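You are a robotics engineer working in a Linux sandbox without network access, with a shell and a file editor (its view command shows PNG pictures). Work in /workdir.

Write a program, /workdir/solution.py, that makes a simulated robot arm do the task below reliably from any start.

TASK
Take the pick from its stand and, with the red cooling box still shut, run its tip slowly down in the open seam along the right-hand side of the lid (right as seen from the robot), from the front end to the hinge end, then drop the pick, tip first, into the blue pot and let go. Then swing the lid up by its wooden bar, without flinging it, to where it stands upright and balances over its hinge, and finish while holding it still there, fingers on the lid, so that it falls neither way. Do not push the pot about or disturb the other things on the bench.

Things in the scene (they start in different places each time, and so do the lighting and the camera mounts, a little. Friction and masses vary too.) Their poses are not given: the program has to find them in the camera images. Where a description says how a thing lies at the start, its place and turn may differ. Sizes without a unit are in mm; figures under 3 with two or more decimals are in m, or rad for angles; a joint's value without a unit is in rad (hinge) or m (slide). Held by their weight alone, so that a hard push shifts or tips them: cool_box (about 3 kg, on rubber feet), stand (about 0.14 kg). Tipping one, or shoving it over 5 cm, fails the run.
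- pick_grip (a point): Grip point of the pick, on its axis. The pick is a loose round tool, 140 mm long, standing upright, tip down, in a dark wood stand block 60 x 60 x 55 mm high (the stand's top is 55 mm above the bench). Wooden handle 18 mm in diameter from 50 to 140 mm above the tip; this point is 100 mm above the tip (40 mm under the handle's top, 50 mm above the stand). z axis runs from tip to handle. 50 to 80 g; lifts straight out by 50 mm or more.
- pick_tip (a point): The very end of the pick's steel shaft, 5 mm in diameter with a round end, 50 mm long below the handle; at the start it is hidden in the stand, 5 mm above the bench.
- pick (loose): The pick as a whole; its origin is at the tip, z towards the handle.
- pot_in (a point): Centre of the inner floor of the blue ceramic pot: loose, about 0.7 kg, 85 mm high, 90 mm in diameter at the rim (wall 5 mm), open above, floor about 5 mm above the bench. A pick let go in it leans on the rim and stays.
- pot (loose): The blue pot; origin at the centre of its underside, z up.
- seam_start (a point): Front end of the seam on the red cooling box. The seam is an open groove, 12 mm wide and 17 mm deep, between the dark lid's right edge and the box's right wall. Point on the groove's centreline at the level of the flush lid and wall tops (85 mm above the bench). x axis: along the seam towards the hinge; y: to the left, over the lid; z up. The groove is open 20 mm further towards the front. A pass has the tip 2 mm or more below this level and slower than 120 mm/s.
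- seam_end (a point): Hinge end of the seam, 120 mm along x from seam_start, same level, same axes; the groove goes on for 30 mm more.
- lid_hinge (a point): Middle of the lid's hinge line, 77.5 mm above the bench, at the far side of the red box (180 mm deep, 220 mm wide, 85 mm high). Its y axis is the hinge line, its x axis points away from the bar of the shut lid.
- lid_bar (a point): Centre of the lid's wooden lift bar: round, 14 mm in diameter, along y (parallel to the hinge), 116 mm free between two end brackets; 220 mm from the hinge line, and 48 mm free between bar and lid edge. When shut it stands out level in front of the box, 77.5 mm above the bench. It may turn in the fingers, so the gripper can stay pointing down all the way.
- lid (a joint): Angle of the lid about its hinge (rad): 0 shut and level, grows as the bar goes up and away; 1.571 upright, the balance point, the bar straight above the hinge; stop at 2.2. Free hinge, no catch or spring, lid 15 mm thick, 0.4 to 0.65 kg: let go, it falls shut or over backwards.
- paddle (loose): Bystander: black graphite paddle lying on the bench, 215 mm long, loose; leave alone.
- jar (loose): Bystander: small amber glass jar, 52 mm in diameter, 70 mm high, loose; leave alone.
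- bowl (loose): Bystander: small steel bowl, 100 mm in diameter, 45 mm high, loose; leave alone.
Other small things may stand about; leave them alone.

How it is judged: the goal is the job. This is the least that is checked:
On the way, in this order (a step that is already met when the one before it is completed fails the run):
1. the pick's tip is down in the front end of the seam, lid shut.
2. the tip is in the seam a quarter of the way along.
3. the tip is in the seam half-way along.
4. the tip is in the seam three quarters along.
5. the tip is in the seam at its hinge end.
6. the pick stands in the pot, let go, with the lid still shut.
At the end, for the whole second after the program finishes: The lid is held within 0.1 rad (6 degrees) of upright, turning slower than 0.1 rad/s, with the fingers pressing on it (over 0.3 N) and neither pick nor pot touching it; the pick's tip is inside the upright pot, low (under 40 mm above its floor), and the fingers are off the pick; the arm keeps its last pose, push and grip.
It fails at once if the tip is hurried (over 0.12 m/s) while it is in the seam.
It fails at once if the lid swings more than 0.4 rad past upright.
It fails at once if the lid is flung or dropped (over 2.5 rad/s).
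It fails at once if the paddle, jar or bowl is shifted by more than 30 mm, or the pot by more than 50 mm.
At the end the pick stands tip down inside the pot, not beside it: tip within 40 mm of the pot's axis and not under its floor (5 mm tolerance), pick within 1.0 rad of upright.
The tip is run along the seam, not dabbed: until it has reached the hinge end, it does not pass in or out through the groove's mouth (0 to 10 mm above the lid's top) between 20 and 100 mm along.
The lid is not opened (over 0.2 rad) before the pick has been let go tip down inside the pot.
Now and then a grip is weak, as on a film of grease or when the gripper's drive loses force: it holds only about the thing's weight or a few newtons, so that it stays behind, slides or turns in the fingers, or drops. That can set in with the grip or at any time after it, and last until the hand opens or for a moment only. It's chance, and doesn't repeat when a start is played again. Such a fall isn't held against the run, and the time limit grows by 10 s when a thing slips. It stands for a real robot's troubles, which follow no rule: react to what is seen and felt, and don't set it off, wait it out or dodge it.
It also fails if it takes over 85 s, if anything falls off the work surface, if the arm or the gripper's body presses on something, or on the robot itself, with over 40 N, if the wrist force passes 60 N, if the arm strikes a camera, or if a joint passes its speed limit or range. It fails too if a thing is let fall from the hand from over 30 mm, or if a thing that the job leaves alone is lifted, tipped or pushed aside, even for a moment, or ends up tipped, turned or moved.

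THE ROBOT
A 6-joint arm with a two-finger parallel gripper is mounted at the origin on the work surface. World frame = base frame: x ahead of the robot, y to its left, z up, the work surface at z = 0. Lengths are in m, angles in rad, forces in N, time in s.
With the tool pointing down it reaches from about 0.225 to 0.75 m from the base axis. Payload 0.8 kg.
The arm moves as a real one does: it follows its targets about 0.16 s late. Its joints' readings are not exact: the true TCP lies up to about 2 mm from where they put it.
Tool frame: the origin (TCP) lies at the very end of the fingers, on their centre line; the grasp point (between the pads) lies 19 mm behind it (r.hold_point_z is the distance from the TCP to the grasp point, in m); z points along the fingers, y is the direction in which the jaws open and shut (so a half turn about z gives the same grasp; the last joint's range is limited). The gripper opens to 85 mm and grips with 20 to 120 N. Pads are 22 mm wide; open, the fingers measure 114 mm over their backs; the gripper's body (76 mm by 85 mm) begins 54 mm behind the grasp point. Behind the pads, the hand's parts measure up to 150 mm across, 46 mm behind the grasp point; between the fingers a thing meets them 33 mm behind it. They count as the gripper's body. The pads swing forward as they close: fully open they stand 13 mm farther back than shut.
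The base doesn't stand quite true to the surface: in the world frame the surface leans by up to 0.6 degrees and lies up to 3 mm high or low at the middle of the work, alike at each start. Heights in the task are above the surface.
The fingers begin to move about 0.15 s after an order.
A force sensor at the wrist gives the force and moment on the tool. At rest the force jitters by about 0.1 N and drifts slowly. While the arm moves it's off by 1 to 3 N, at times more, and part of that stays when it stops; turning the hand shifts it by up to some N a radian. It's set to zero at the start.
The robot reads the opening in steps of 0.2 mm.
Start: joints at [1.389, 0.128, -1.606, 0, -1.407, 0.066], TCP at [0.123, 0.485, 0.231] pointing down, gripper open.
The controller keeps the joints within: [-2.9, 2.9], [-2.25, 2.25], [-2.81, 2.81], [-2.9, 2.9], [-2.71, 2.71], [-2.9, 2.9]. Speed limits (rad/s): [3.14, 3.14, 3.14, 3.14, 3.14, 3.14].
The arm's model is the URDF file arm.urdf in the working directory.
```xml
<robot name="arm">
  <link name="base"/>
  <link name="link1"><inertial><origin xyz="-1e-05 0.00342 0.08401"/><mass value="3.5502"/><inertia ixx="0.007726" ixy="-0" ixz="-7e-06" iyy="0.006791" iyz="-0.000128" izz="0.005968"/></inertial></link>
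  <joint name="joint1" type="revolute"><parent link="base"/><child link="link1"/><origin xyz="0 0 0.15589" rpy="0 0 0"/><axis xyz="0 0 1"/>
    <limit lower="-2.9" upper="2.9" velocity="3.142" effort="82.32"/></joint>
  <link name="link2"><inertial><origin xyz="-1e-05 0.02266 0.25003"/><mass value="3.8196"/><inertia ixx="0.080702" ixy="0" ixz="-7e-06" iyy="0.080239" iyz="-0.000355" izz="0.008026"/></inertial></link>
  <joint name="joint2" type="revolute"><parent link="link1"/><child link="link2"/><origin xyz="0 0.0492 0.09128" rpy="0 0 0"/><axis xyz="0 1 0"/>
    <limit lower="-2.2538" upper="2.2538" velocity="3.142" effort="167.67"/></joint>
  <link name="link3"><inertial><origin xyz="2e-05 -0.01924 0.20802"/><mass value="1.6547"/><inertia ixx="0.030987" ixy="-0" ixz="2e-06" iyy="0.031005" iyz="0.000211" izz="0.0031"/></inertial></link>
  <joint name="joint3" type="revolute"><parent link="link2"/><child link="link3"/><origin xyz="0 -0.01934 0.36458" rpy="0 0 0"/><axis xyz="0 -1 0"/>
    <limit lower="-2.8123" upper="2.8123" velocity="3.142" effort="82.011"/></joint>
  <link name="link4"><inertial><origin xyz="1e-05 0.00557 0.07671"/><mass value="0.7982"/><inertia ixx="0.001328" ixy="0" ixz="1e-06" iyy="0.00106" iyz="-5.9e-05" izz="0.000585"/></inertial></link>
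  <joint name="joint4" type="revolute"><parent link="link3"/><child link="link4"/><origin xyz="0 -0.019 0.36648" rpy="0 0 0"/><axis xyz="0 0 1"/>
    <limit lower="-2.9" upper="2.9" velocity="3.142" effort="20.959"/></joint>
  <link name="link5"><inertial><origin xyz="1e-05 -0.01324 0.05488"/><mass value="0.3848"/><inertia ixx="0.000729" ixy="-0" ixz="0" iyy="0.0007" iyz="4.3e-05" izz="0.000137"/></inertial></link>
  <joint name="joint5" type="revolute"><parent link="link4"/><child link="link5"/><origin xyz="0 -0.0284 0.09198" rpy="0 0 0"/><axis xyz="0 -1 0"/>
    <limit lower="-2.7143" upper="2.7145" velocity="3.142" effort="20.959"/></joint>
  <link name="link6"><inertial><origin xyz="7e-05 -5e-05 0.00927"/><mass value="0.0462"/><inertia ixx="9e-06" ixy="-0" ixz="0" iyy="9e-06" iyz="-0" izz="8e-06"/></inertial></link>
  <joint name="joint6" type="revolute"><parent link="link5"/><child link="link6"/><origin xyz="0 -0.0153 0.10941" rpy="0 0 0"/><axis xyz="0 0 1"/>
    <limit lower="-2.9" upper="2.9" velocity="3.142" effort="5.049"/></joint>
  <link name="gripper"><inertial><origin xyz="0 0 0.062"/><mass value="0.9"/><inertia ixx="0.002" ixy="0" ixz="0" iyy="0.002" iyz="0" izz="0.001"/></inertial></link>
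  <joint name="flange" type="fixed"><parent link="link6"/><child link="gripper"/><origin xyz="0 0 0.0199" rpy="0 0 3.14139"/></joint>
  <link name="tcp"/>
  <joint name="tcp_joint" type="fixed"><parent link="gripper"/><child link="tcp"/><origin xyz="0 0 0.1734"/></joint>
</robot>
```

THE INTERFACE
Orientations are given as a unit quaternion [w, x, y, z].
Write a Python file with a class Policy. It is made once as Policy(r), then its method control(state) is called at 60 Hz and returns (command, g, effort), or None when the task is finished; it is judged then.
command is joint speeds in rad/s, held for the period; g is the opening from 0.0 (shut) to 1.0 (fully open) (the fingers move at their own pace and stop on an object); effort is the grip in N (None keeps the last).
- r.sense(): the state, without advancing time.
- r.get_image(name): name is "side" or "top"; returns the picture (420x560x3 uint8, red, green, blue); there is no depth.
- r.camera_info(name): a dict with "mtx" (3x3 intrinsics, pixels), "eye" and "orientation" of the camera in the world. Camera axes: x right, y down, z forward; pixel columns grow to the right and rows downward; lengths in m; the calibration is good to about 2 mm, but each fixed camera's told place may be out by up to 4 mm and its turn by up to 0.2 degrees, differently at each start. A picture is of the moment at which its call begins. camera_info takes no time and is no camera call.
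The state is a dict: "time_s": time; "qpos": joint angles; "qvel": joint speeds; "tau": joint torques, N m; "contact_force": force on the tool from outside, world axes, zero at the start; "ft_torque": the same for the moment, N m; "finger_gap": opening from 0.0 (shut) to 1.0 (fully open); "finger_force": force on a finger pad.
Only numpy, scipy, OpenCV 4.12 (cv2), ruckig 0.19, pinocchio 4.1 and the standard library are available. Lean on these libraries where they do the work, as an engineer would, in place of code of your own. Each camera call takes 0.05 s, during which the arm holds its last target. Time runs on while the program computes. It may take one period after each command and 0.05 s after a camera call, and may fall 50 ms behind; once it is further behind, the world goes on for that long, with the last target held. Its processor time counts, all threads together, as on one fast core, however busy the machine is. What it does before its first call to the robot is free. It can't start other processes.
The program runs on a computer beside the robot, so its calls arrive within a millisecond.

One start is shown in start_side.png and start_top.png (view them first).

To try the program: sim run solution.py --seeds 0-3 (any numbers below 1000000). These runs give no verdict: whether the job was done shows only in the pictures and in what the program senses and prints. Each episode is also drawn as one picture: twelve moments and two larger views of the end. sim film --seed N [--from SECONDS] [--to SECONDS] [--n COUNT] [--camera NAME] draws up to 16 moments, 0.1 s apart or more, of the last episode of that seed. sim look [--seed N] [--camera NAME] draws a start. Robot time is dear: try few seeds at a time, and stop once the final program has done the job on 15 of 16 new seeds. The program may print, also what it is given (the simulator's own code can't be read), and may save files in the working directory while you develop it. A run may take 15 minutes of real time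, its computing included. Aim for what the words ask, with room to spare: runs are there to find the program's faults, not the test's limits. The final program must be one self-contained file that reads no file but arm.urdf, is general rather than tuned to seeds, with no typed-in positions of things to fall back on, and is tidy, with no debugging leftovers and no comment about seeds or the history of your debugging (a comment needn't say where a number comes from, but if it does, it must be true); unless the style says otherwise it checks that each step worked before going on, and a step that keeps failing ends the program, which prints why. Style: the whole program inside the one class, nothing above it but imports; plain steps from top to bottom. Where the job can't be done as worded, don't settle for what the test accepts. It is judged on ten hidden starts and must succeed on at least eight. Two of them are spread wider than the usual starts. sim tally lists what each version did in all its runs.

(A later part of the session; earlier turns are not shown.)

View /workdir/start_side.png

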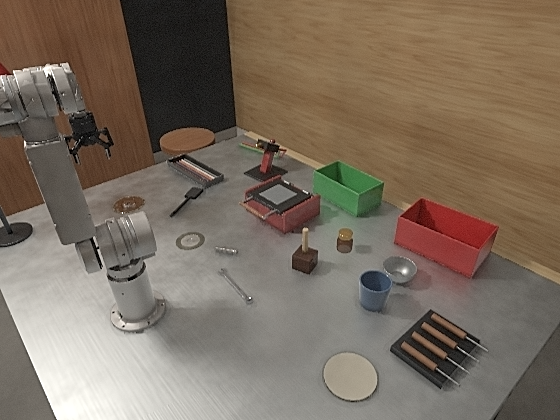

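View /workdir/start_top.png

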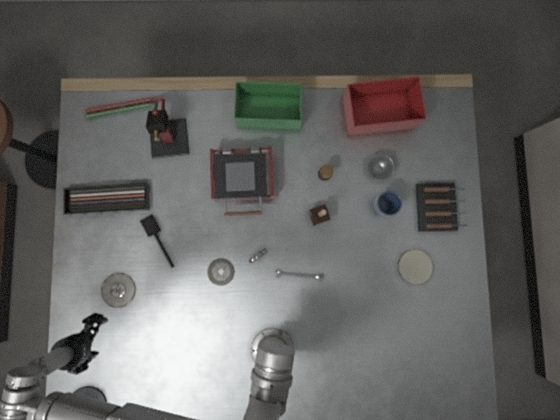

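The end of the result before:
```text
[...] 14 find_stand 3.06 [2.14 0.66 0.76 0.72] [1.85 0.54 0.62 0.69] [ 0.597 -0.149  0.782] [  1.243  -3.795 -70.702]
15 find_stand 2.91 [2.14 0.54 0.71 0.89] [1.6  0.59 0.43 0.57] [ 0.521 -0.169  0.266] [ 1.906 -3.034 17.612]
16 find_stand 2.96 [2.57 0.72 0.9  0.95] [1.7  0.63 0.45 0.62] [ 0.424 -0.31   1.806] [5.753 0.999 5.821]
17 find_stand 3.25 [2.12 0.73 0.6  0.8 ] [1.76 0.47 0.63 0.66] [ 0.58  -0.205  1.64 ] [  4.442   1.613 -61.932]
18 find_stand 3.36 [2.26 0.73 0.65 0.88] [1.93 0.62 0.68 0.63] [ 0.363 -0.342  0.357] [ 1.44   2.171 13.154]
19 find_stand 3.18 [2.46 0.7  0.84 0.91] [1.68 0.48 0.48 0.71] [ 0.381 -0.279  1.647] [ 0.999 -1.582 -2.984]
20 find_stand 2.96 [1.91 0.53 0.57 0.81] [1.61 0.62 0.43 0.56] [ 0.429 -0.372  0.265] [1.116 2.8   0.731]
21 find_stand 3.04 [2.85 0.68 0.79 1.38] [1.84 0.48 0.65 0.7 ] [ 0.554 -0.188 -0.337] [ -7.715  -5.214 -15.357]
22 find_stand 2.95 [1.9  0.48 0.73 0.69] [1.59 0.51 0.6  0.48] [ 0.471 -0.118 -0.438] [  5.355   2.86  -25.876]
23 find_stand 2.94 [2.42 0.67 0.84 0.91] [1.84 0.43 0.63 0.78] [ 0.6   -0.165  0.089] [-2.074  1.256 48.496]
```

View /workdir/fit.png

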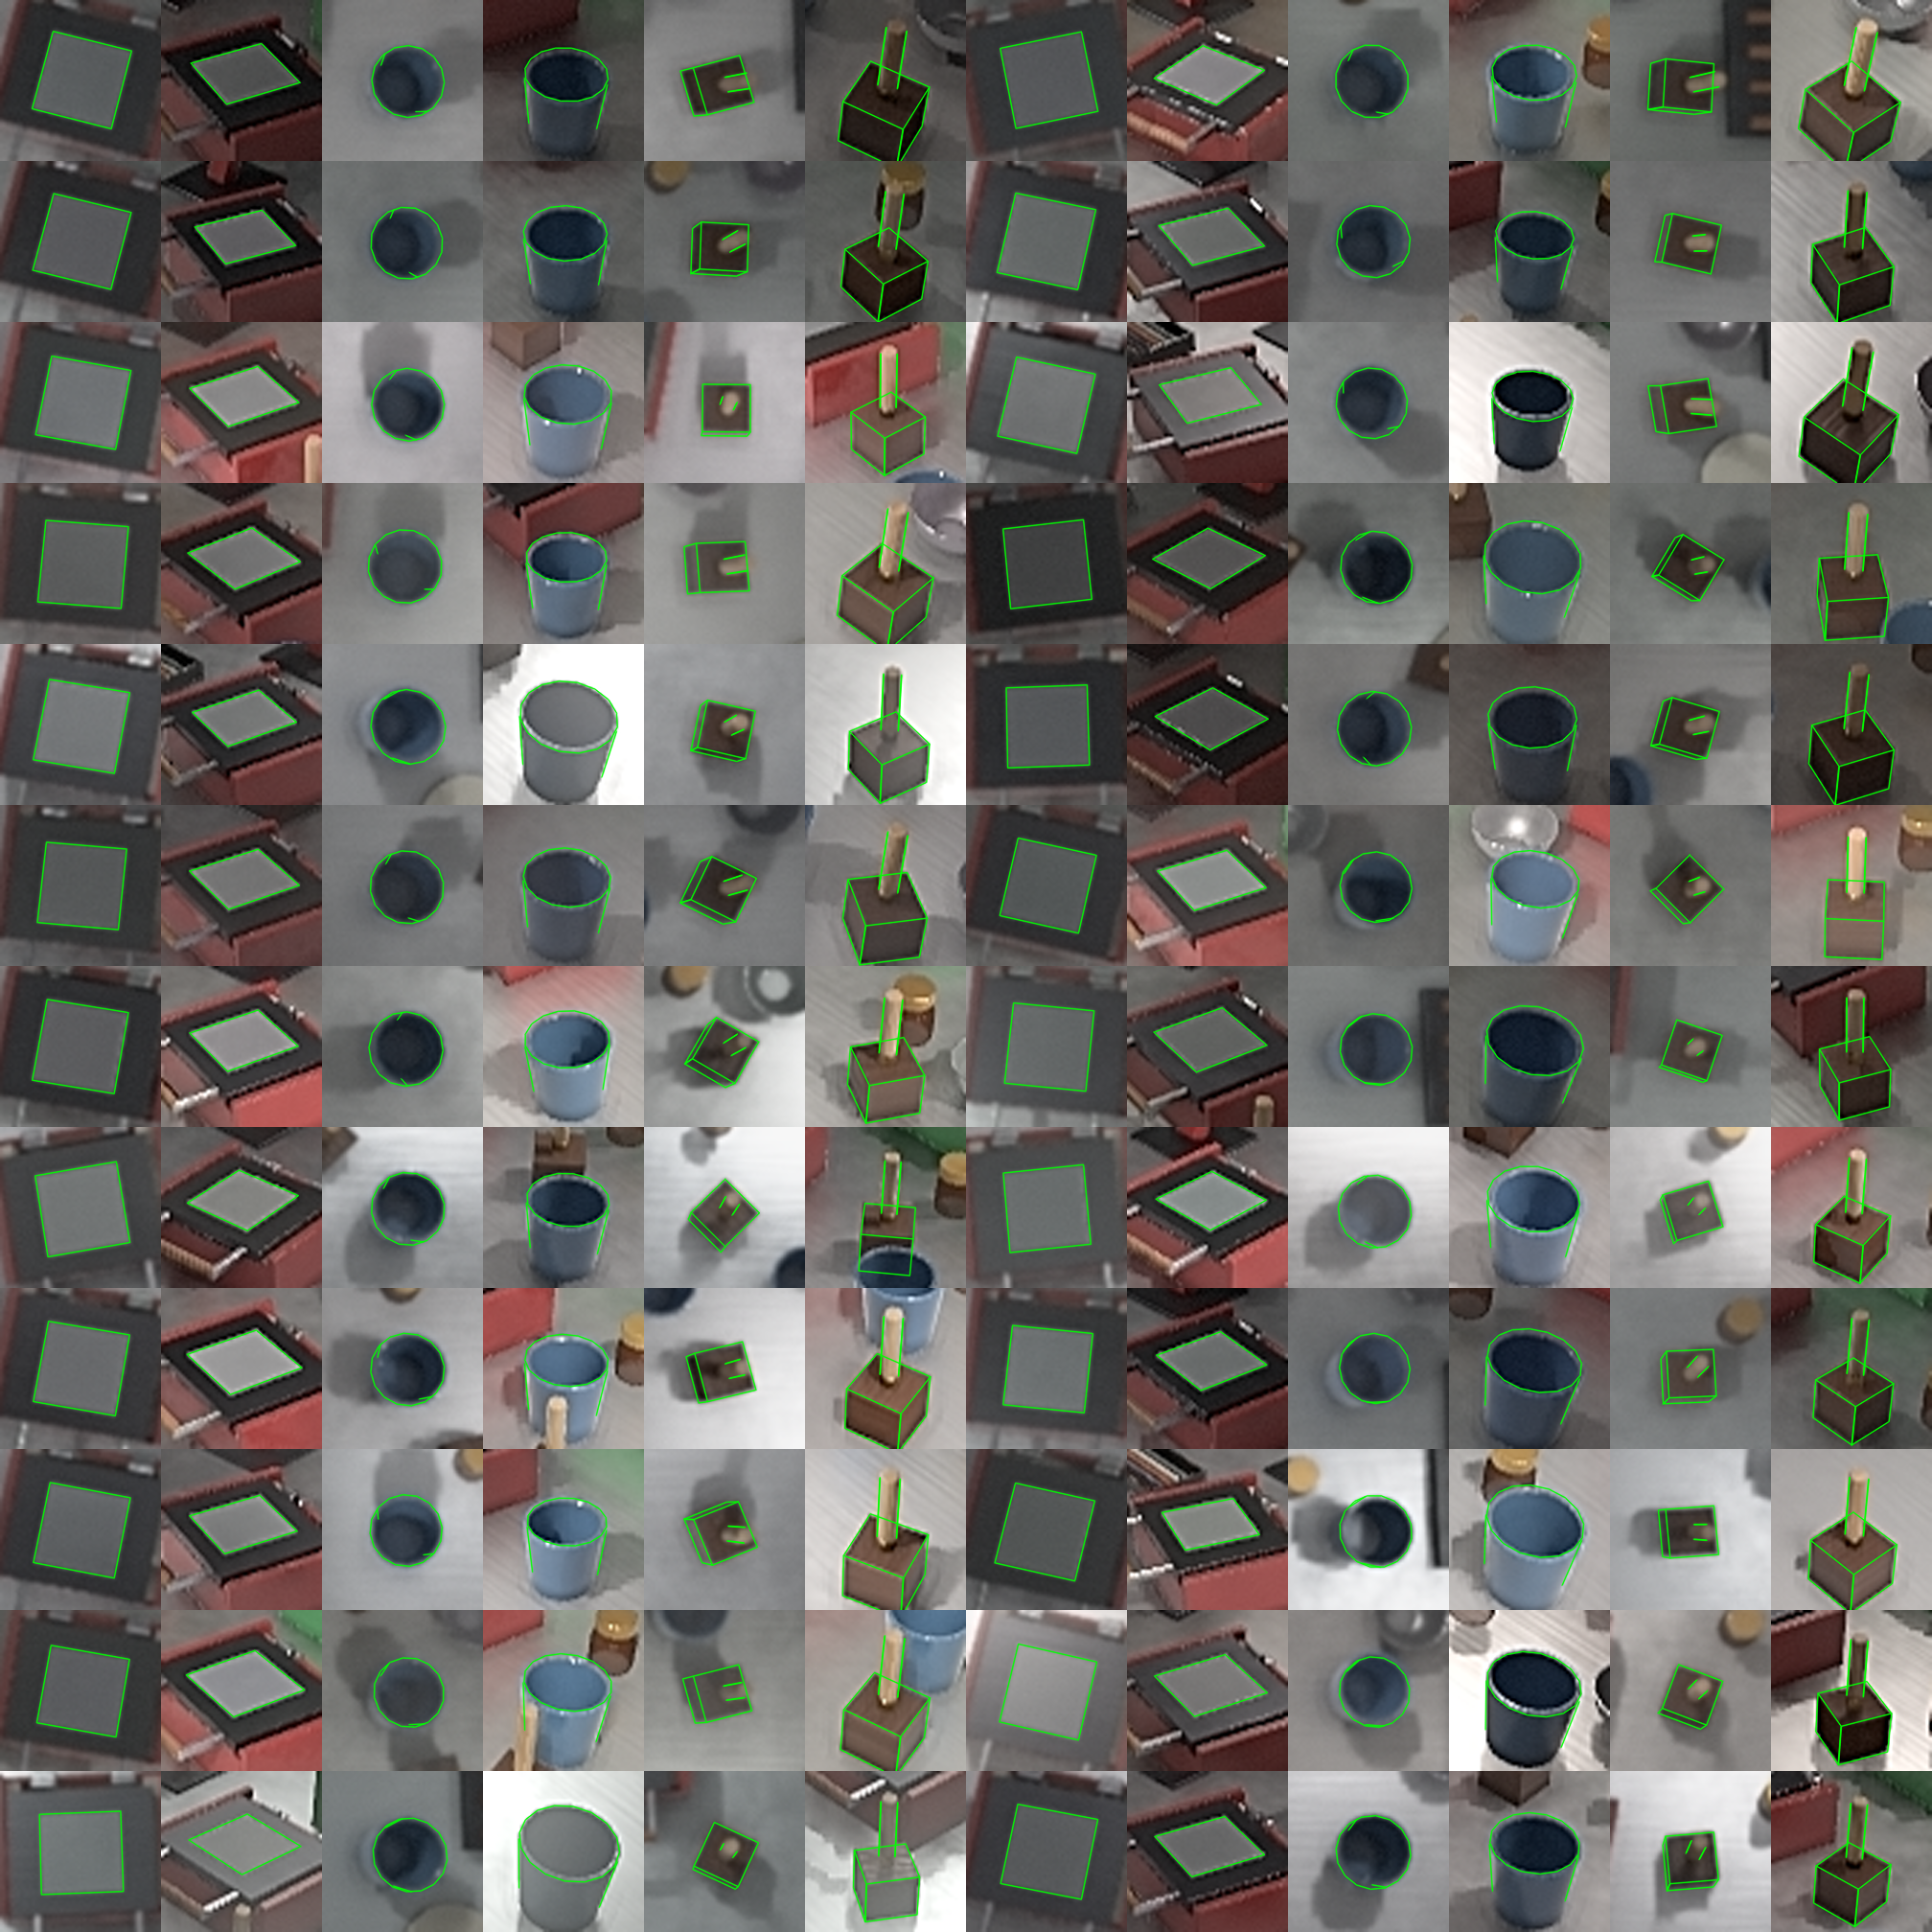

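```bash
cd /workdir; cat > exp1.py <<'E'
import sys; sys.path.insert(0,'/workdir')
import numpy as np, pinocchio as pin, ruckig, pickle, time
from scipy.spatial.transform import Rotation
VIS
class Policy(V):
    DT=1/60
    def __init__(self,r):
        self.model=pin.buildModelFromUrdf('arm.urdf'); self.data=self.model.createData(); self.frame=self.model.getFrameId('tcp')
        self.r=r; self.state=r.sense(); self.q=np.array(self.state['qpos']); self.opening=1.; self.effort=60.
        self.steps=self.job(); self.log=[]; self.tag=''
    def control(self,state):
        self.state=state
        self.log.append((self.tag,state,self.fk(self.q)[0],self.fk(state['qpos'])[0]))
        q=next(self.steps,None)
        if q is None:
            pickle.dump(self.log,open('/workdir/data/log.pkl','wb')); return None
        v=(q-self.q)/self.DT; self.q=q
        return v,self.opening,self.effort
    def fk(self,q):
        pin.framesForwardKinematics(self.model,self.data,np.asarray(q)); m=self.data.oMf[self.frame]
        return m.translation.copy(),m.rotation.copy()
    def ik(self,p,R,q,n=3):
        for _ in range(n):
            p0,R0=self.fk(q); e=np.r_[p-p0,pin.log3(R@R0.T)]
            J=pin.computeFrameJacobian(self.model,self.data,q,self.frame,pin.LOCAL_WORLD_ALIGNED)
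            dq=J.T@np.linalg.solve(J@J.T+1e-6*np.eye(6),e); q=q+dq/max(1,abs(dq).max()/.3)
        return q
    def profile(self,a,b,v,acc):
        n=len(a); i=ruckig.InputParameter(n); i.current_position=list(a); i.target_position=list(b)
        i.max_velocity=[v]*n; i.max_acceleration=[acc]*n; i.max_jerk=[acc*8]*n; i.synchronization=ruckig.Synchronization.Phase
        t=ruckig.Trajectory(n); ruckig.Ruckig(n).calculate(i,t)
        for k in range(1,int(t.duration/self.DT)+2): yield np.array(t.at_time(min(k*self.DT,t.duration))[0])
    def wait(self,s):
        for _ in range(round(s/self.DT)): yield self.q
    def line(self,p,speed=.2):
        p0,R=self.fk(self.q); L=np.linalg.norm(p-p0)+1e-9
        for s, in self.profile([0],[L],speed,.8): yield self.ik(p0+(p-p0)*s/L,R,self.q)
    def down(self,a): return self.yaw(a)@np.diag([1,-1,-1.])
    def swing(self,p,a):
        q=self.q.copy(); q[0]=np.arctan2(p[1],p[0])
        q=min((self.ik(p,self.down(a+k*np.pi),q,40) for k in (0,1)),key=lambda x:abs(x[5]))
        yield from self.profile(self.q,q,1.2,2.5)
    def touch(self,d,L,speed=.008,th=3):
        yield from self.wait(.4)
        f0=self.state['contact_force']
        for q in self.line(self.fk(self.q)[0]+d*L,speed):
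            if (f0-self.state['contact_force'])@d>th:
                p=self.fk(self.state['qpos'])[0]; yield from self.wait(.4); return p
            yield q
    def job(self):
        np.set_printoptions(precision=4,suppress=True)
        views=self.look(); box,a=self.find_box(views); pot=self.find_pot(views); st=self.find_stand(views)
        print(box,a,pot,st,self.r.sense()['time_s'])
        B=self.yaw(a); Z=np.array([0,0,1.]); box[2]=pot[2]=st[2]=0
        self.tag='swing'; self.opening=.6
        yield from self.swing(st+Z*.2,a)
        yield from self.line(st+Z*.103); yield from self.wait(.3)
        self.tag='grip'; self.opening=0; yield from self.wait(1.2)
        self.tag='lift'; yield from self.line(st+Z*.21,.1); yield from self.wait(.5)
        self.tag='carry'
        at=lambda x,y,z: box+B@[x,y,z+.085+.098]
        yield from self.line(at(-.06,-.075,.025)); yield from self.line(at(-.06,-.075,.01))
        self.tag='ztouch'; p=yield from self.touch(-Z,.025); dz=B.T@(p-at(0,0,0)); print('z',dz); box[2]+=dz[2]
        self.tag='over'
        yield from self.line(at(-.06,-.075,.012)); yield from self.line(at(-.06,-.13,.012)); yield from self.line(at(-.06,-.13,-.01))
        self.tag='ytouch'; p=yield from self.touch(B[:,1],.025); dy=B.T@(p-at(0,-.1175,0)); print('y',dy); box+=B[:,1]*dy[1]
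        self.tag='over2'
        yield from self.line(at(-.06,-.125,-.01));yield from self.line(at(-.06,-.125,.01)); yield from self.line(at(-.06,-.097,.01)); 
        self.tag='in';p=yield from self.touch(-Z,.019,.015); print('in',p)
        self.tag='left';p=yield from self.touch(B[:,1],.008,.005); print('l',B.T@(p-at(0,0,0)))
        self.tag='right';p=yield from self.touch(-B[:,1],.015,.005); print('r',B.T@(p-at(0,0,0)))
        self.tag='run';yield from self.line(at(-.06,-.097,-.009)); yield from self.line(at(.072,-.097,-.009),.04)
        self.tag='left2';p=yield from self.touch(B[:,1],.008,.005); print('l',B.T@(p-at(0,0,0)))
        yield from self.line(at(.072,-.097,-.009))
        self.tag='out';yield from self.line(at(.072,-.097,.03),.05)
        self.tag='topot';yield from self.line(pot+Z*.213); yield from self.line(pot+Z*.115,.12)
        self.tag='floor';p=yield from self.touch(-Z,.025); print('floor',p)
        self.tag='rel';self.opening=1; yield from self.wait(1); yield from self.line(pot+Z*.22,.1)
        self.tag='tobar';self.opening=.5
        bar=lambda t: box+B@[.09-.22*np.cos(t),-.005,.0775+.22*np.sin(t)-.021]
        yield from self.swing(bar(0)+Z*.15,a+np.pi/2); yield from self.line(bar(0),.12); yield from self.wait(.4)
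        self.tag='gripbar';self.opening=0;self.effort=30; yield from self.wait(1.2)
        self.tag='arc';R=self.fk(self.q)[1]
        for t, in self.profile([0],[np.pi/2],.35,.7): yield self.ik(bar(t),R,self.q)
        self.tag='hold';yield from self.wait(1)
E
python3 - <<'E'
s=open('/workdir/exp1.py').read().replace('VIS',open('/workdir/vis.py').read()); open('/workdir/e1.py','w').write(s)
E
cat > plot.py <<'E'
import pickle,sys,cv2,numpy as np
L=pickle.load(open(sys.argv[1],'rb'))
t=np.array([l[1]['time_s'] for l in L])
t0,t1=(float(sys.argv[2]),float(sys.argv[3])) if len(sys.argv)>2 else (t[0],t[-1])
g=lambda k:np.array([l[1][k] for l in L]).reshape(len(L),-1)
S=[('force',g('contact_force')),('torque',g('ft_torque')),('gap mm',np.minimum(g('finger_gap')*85,25)),('ff',g('finger_force')),('cmd-act mm',np.clip(np.array([l[2]-l[3] for l in L])*1e3,-4,4))]
W,H=1900,260; im=np.full((H*len(S),W,3),255,np.uint8); m=(t>=t0)&(t<=t1); x=(t-t0)/(t1-t0)*(W-60)+55
for i,(n,a) in enumerate(S):
    lo,hi=a[m].min(),a[m].max()+1e-6; Y=lambda v:i*H+H-10-(v-lo)/(hi-lo)*(H-30)
    for v in np.linspace(lo,hi,6): cv2.line(im,(50,int(Y(v))),(W,int(Y(v))),(225,)*3); cv2.putText(im,'%.2f'%v,(0,int(Y(v))),0,.4,0)
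    for k in range(a.shape[1]): cv2.polylines(im,[np.c_[x[m],Y(a[m,k])].astype(np.int32)],False,[(0,0,255),(0,150,0),(255,0,0)][k])
    cv2.putText(im,n,(60,i*H+14),0,.5,0)
j=0
for k in range(1,len(L)):
    if L[k][0]!=L[k-1][0] and m[k]: j+=1; cv2.line(im,(int(x[k]),0),(int(x[k]),H*5),(190,)*3); cv2.putText(im,'%s %.1f'%(L[k][0],t[k]),(int(x[k]),2*H+30+j%6*14),0,.4,0)
cv2.imwrite('plot.png',im)
E
time sim run e1.py --seeds 0; python3 plot.py data/log.pkl; ls pics
```

View /workdir/plot.png

```text
seed 0: ran (49.5 s, 0.7 s of it while the program computed)
  peaks (forces smoothed over 0.04 s; joint_speed as a share of its limit): {'wrist_N': 23.93, 'joint_speed': 0.38}
  printed:
    [ 0.5999  0.0263 -0.0006] -0.2465562442871874 [ 0.5117 -0.2408  0.0003] [ 0.4388 -0.4417 -0.001 ] 1.0
    z [-0.0594 -0.075   0.0021]
    y [-0.0595 -0.0005 -0.0096]
    in None
    l [-0.0598 -0.0936 -0.0089]
    r [-0.0595 -0.0938 -0.0087]
    l [ 0.0724 -0.0925 -0.0085]
    floor [ 0.5123 -0.2411  0.1049]
seed 0 drawn, picture: /workdir/pics/film_25_0.png
1 run
film_25_0.png
look_1.png

real	2m2.847s
user	0m0.064s
sys	0m0.024s
```

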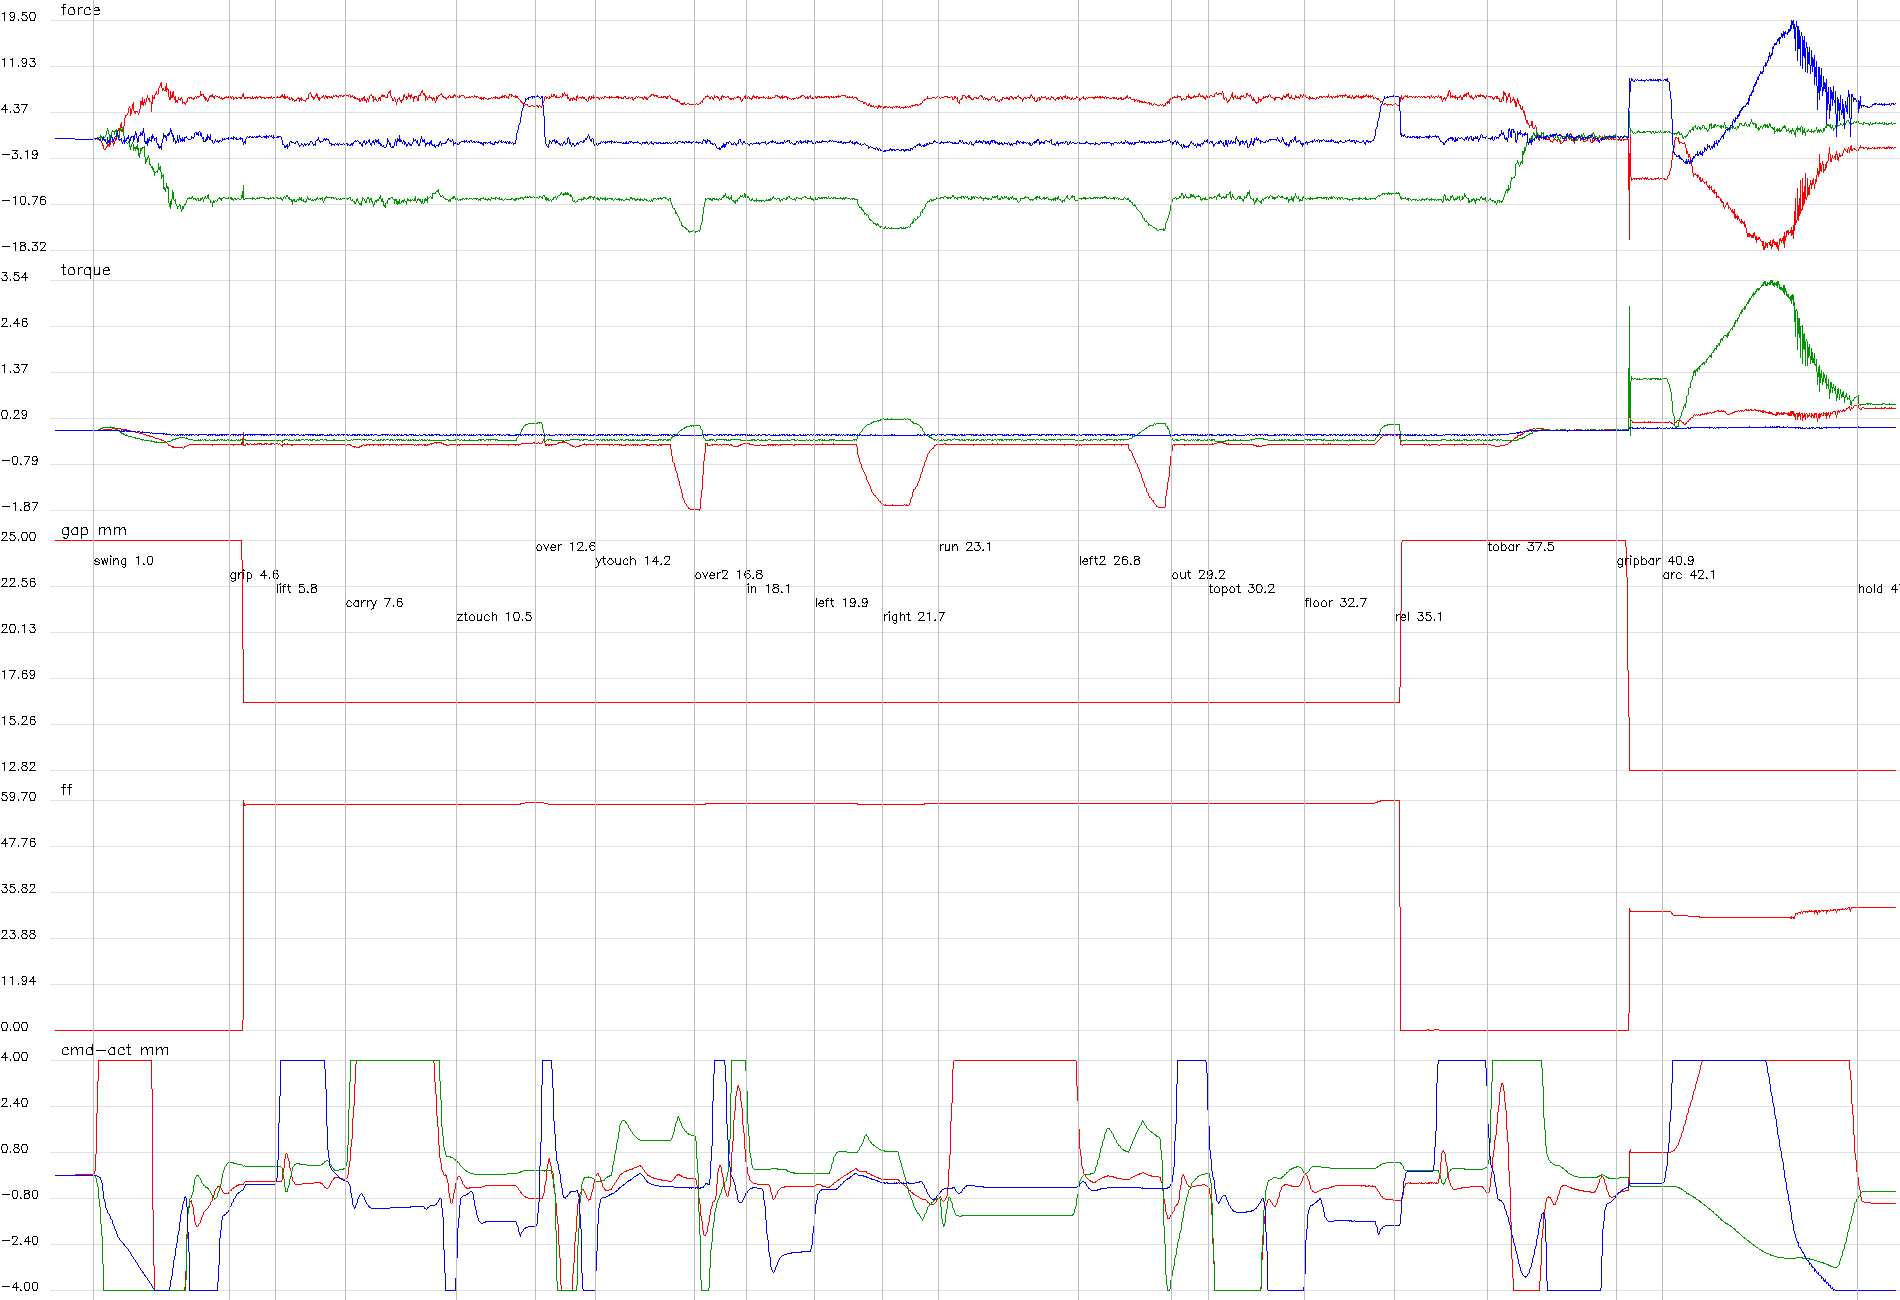

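View /workdir/pics/film_25_0.png

```bash
cd /workdir; python3 plot.py data/log.pkl 40 48.5; time sim film --seed 0 --from 40 --to 49 --n 6
```

View /workdir/plot.png

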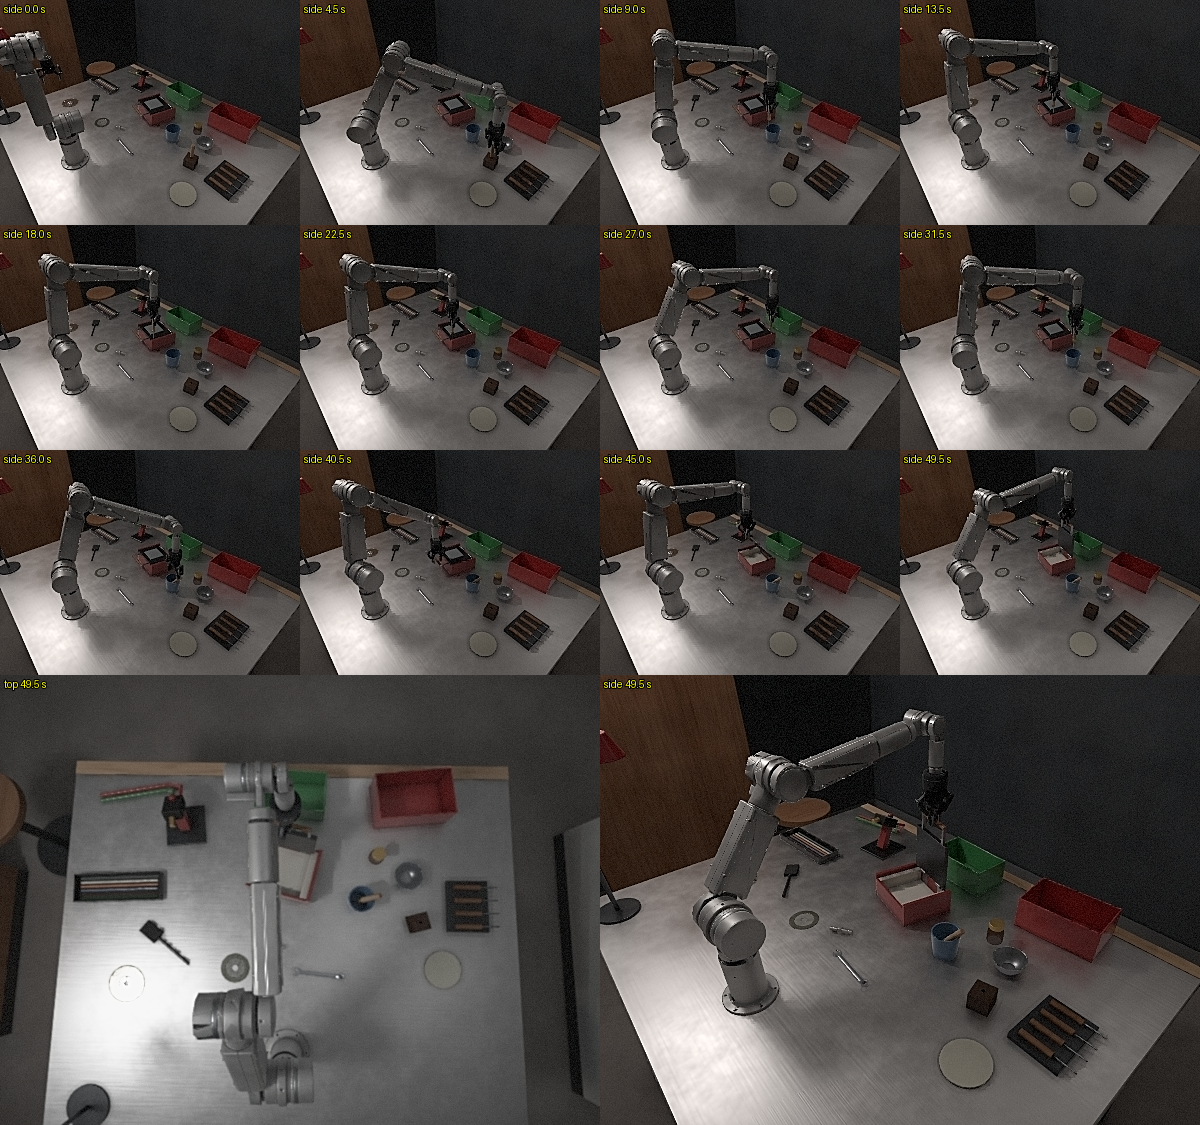

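```text
picture: /workdir/pics/part_0_0.png

real	0m2.248s
user	0m0.058s
sys	0m0.019s
```

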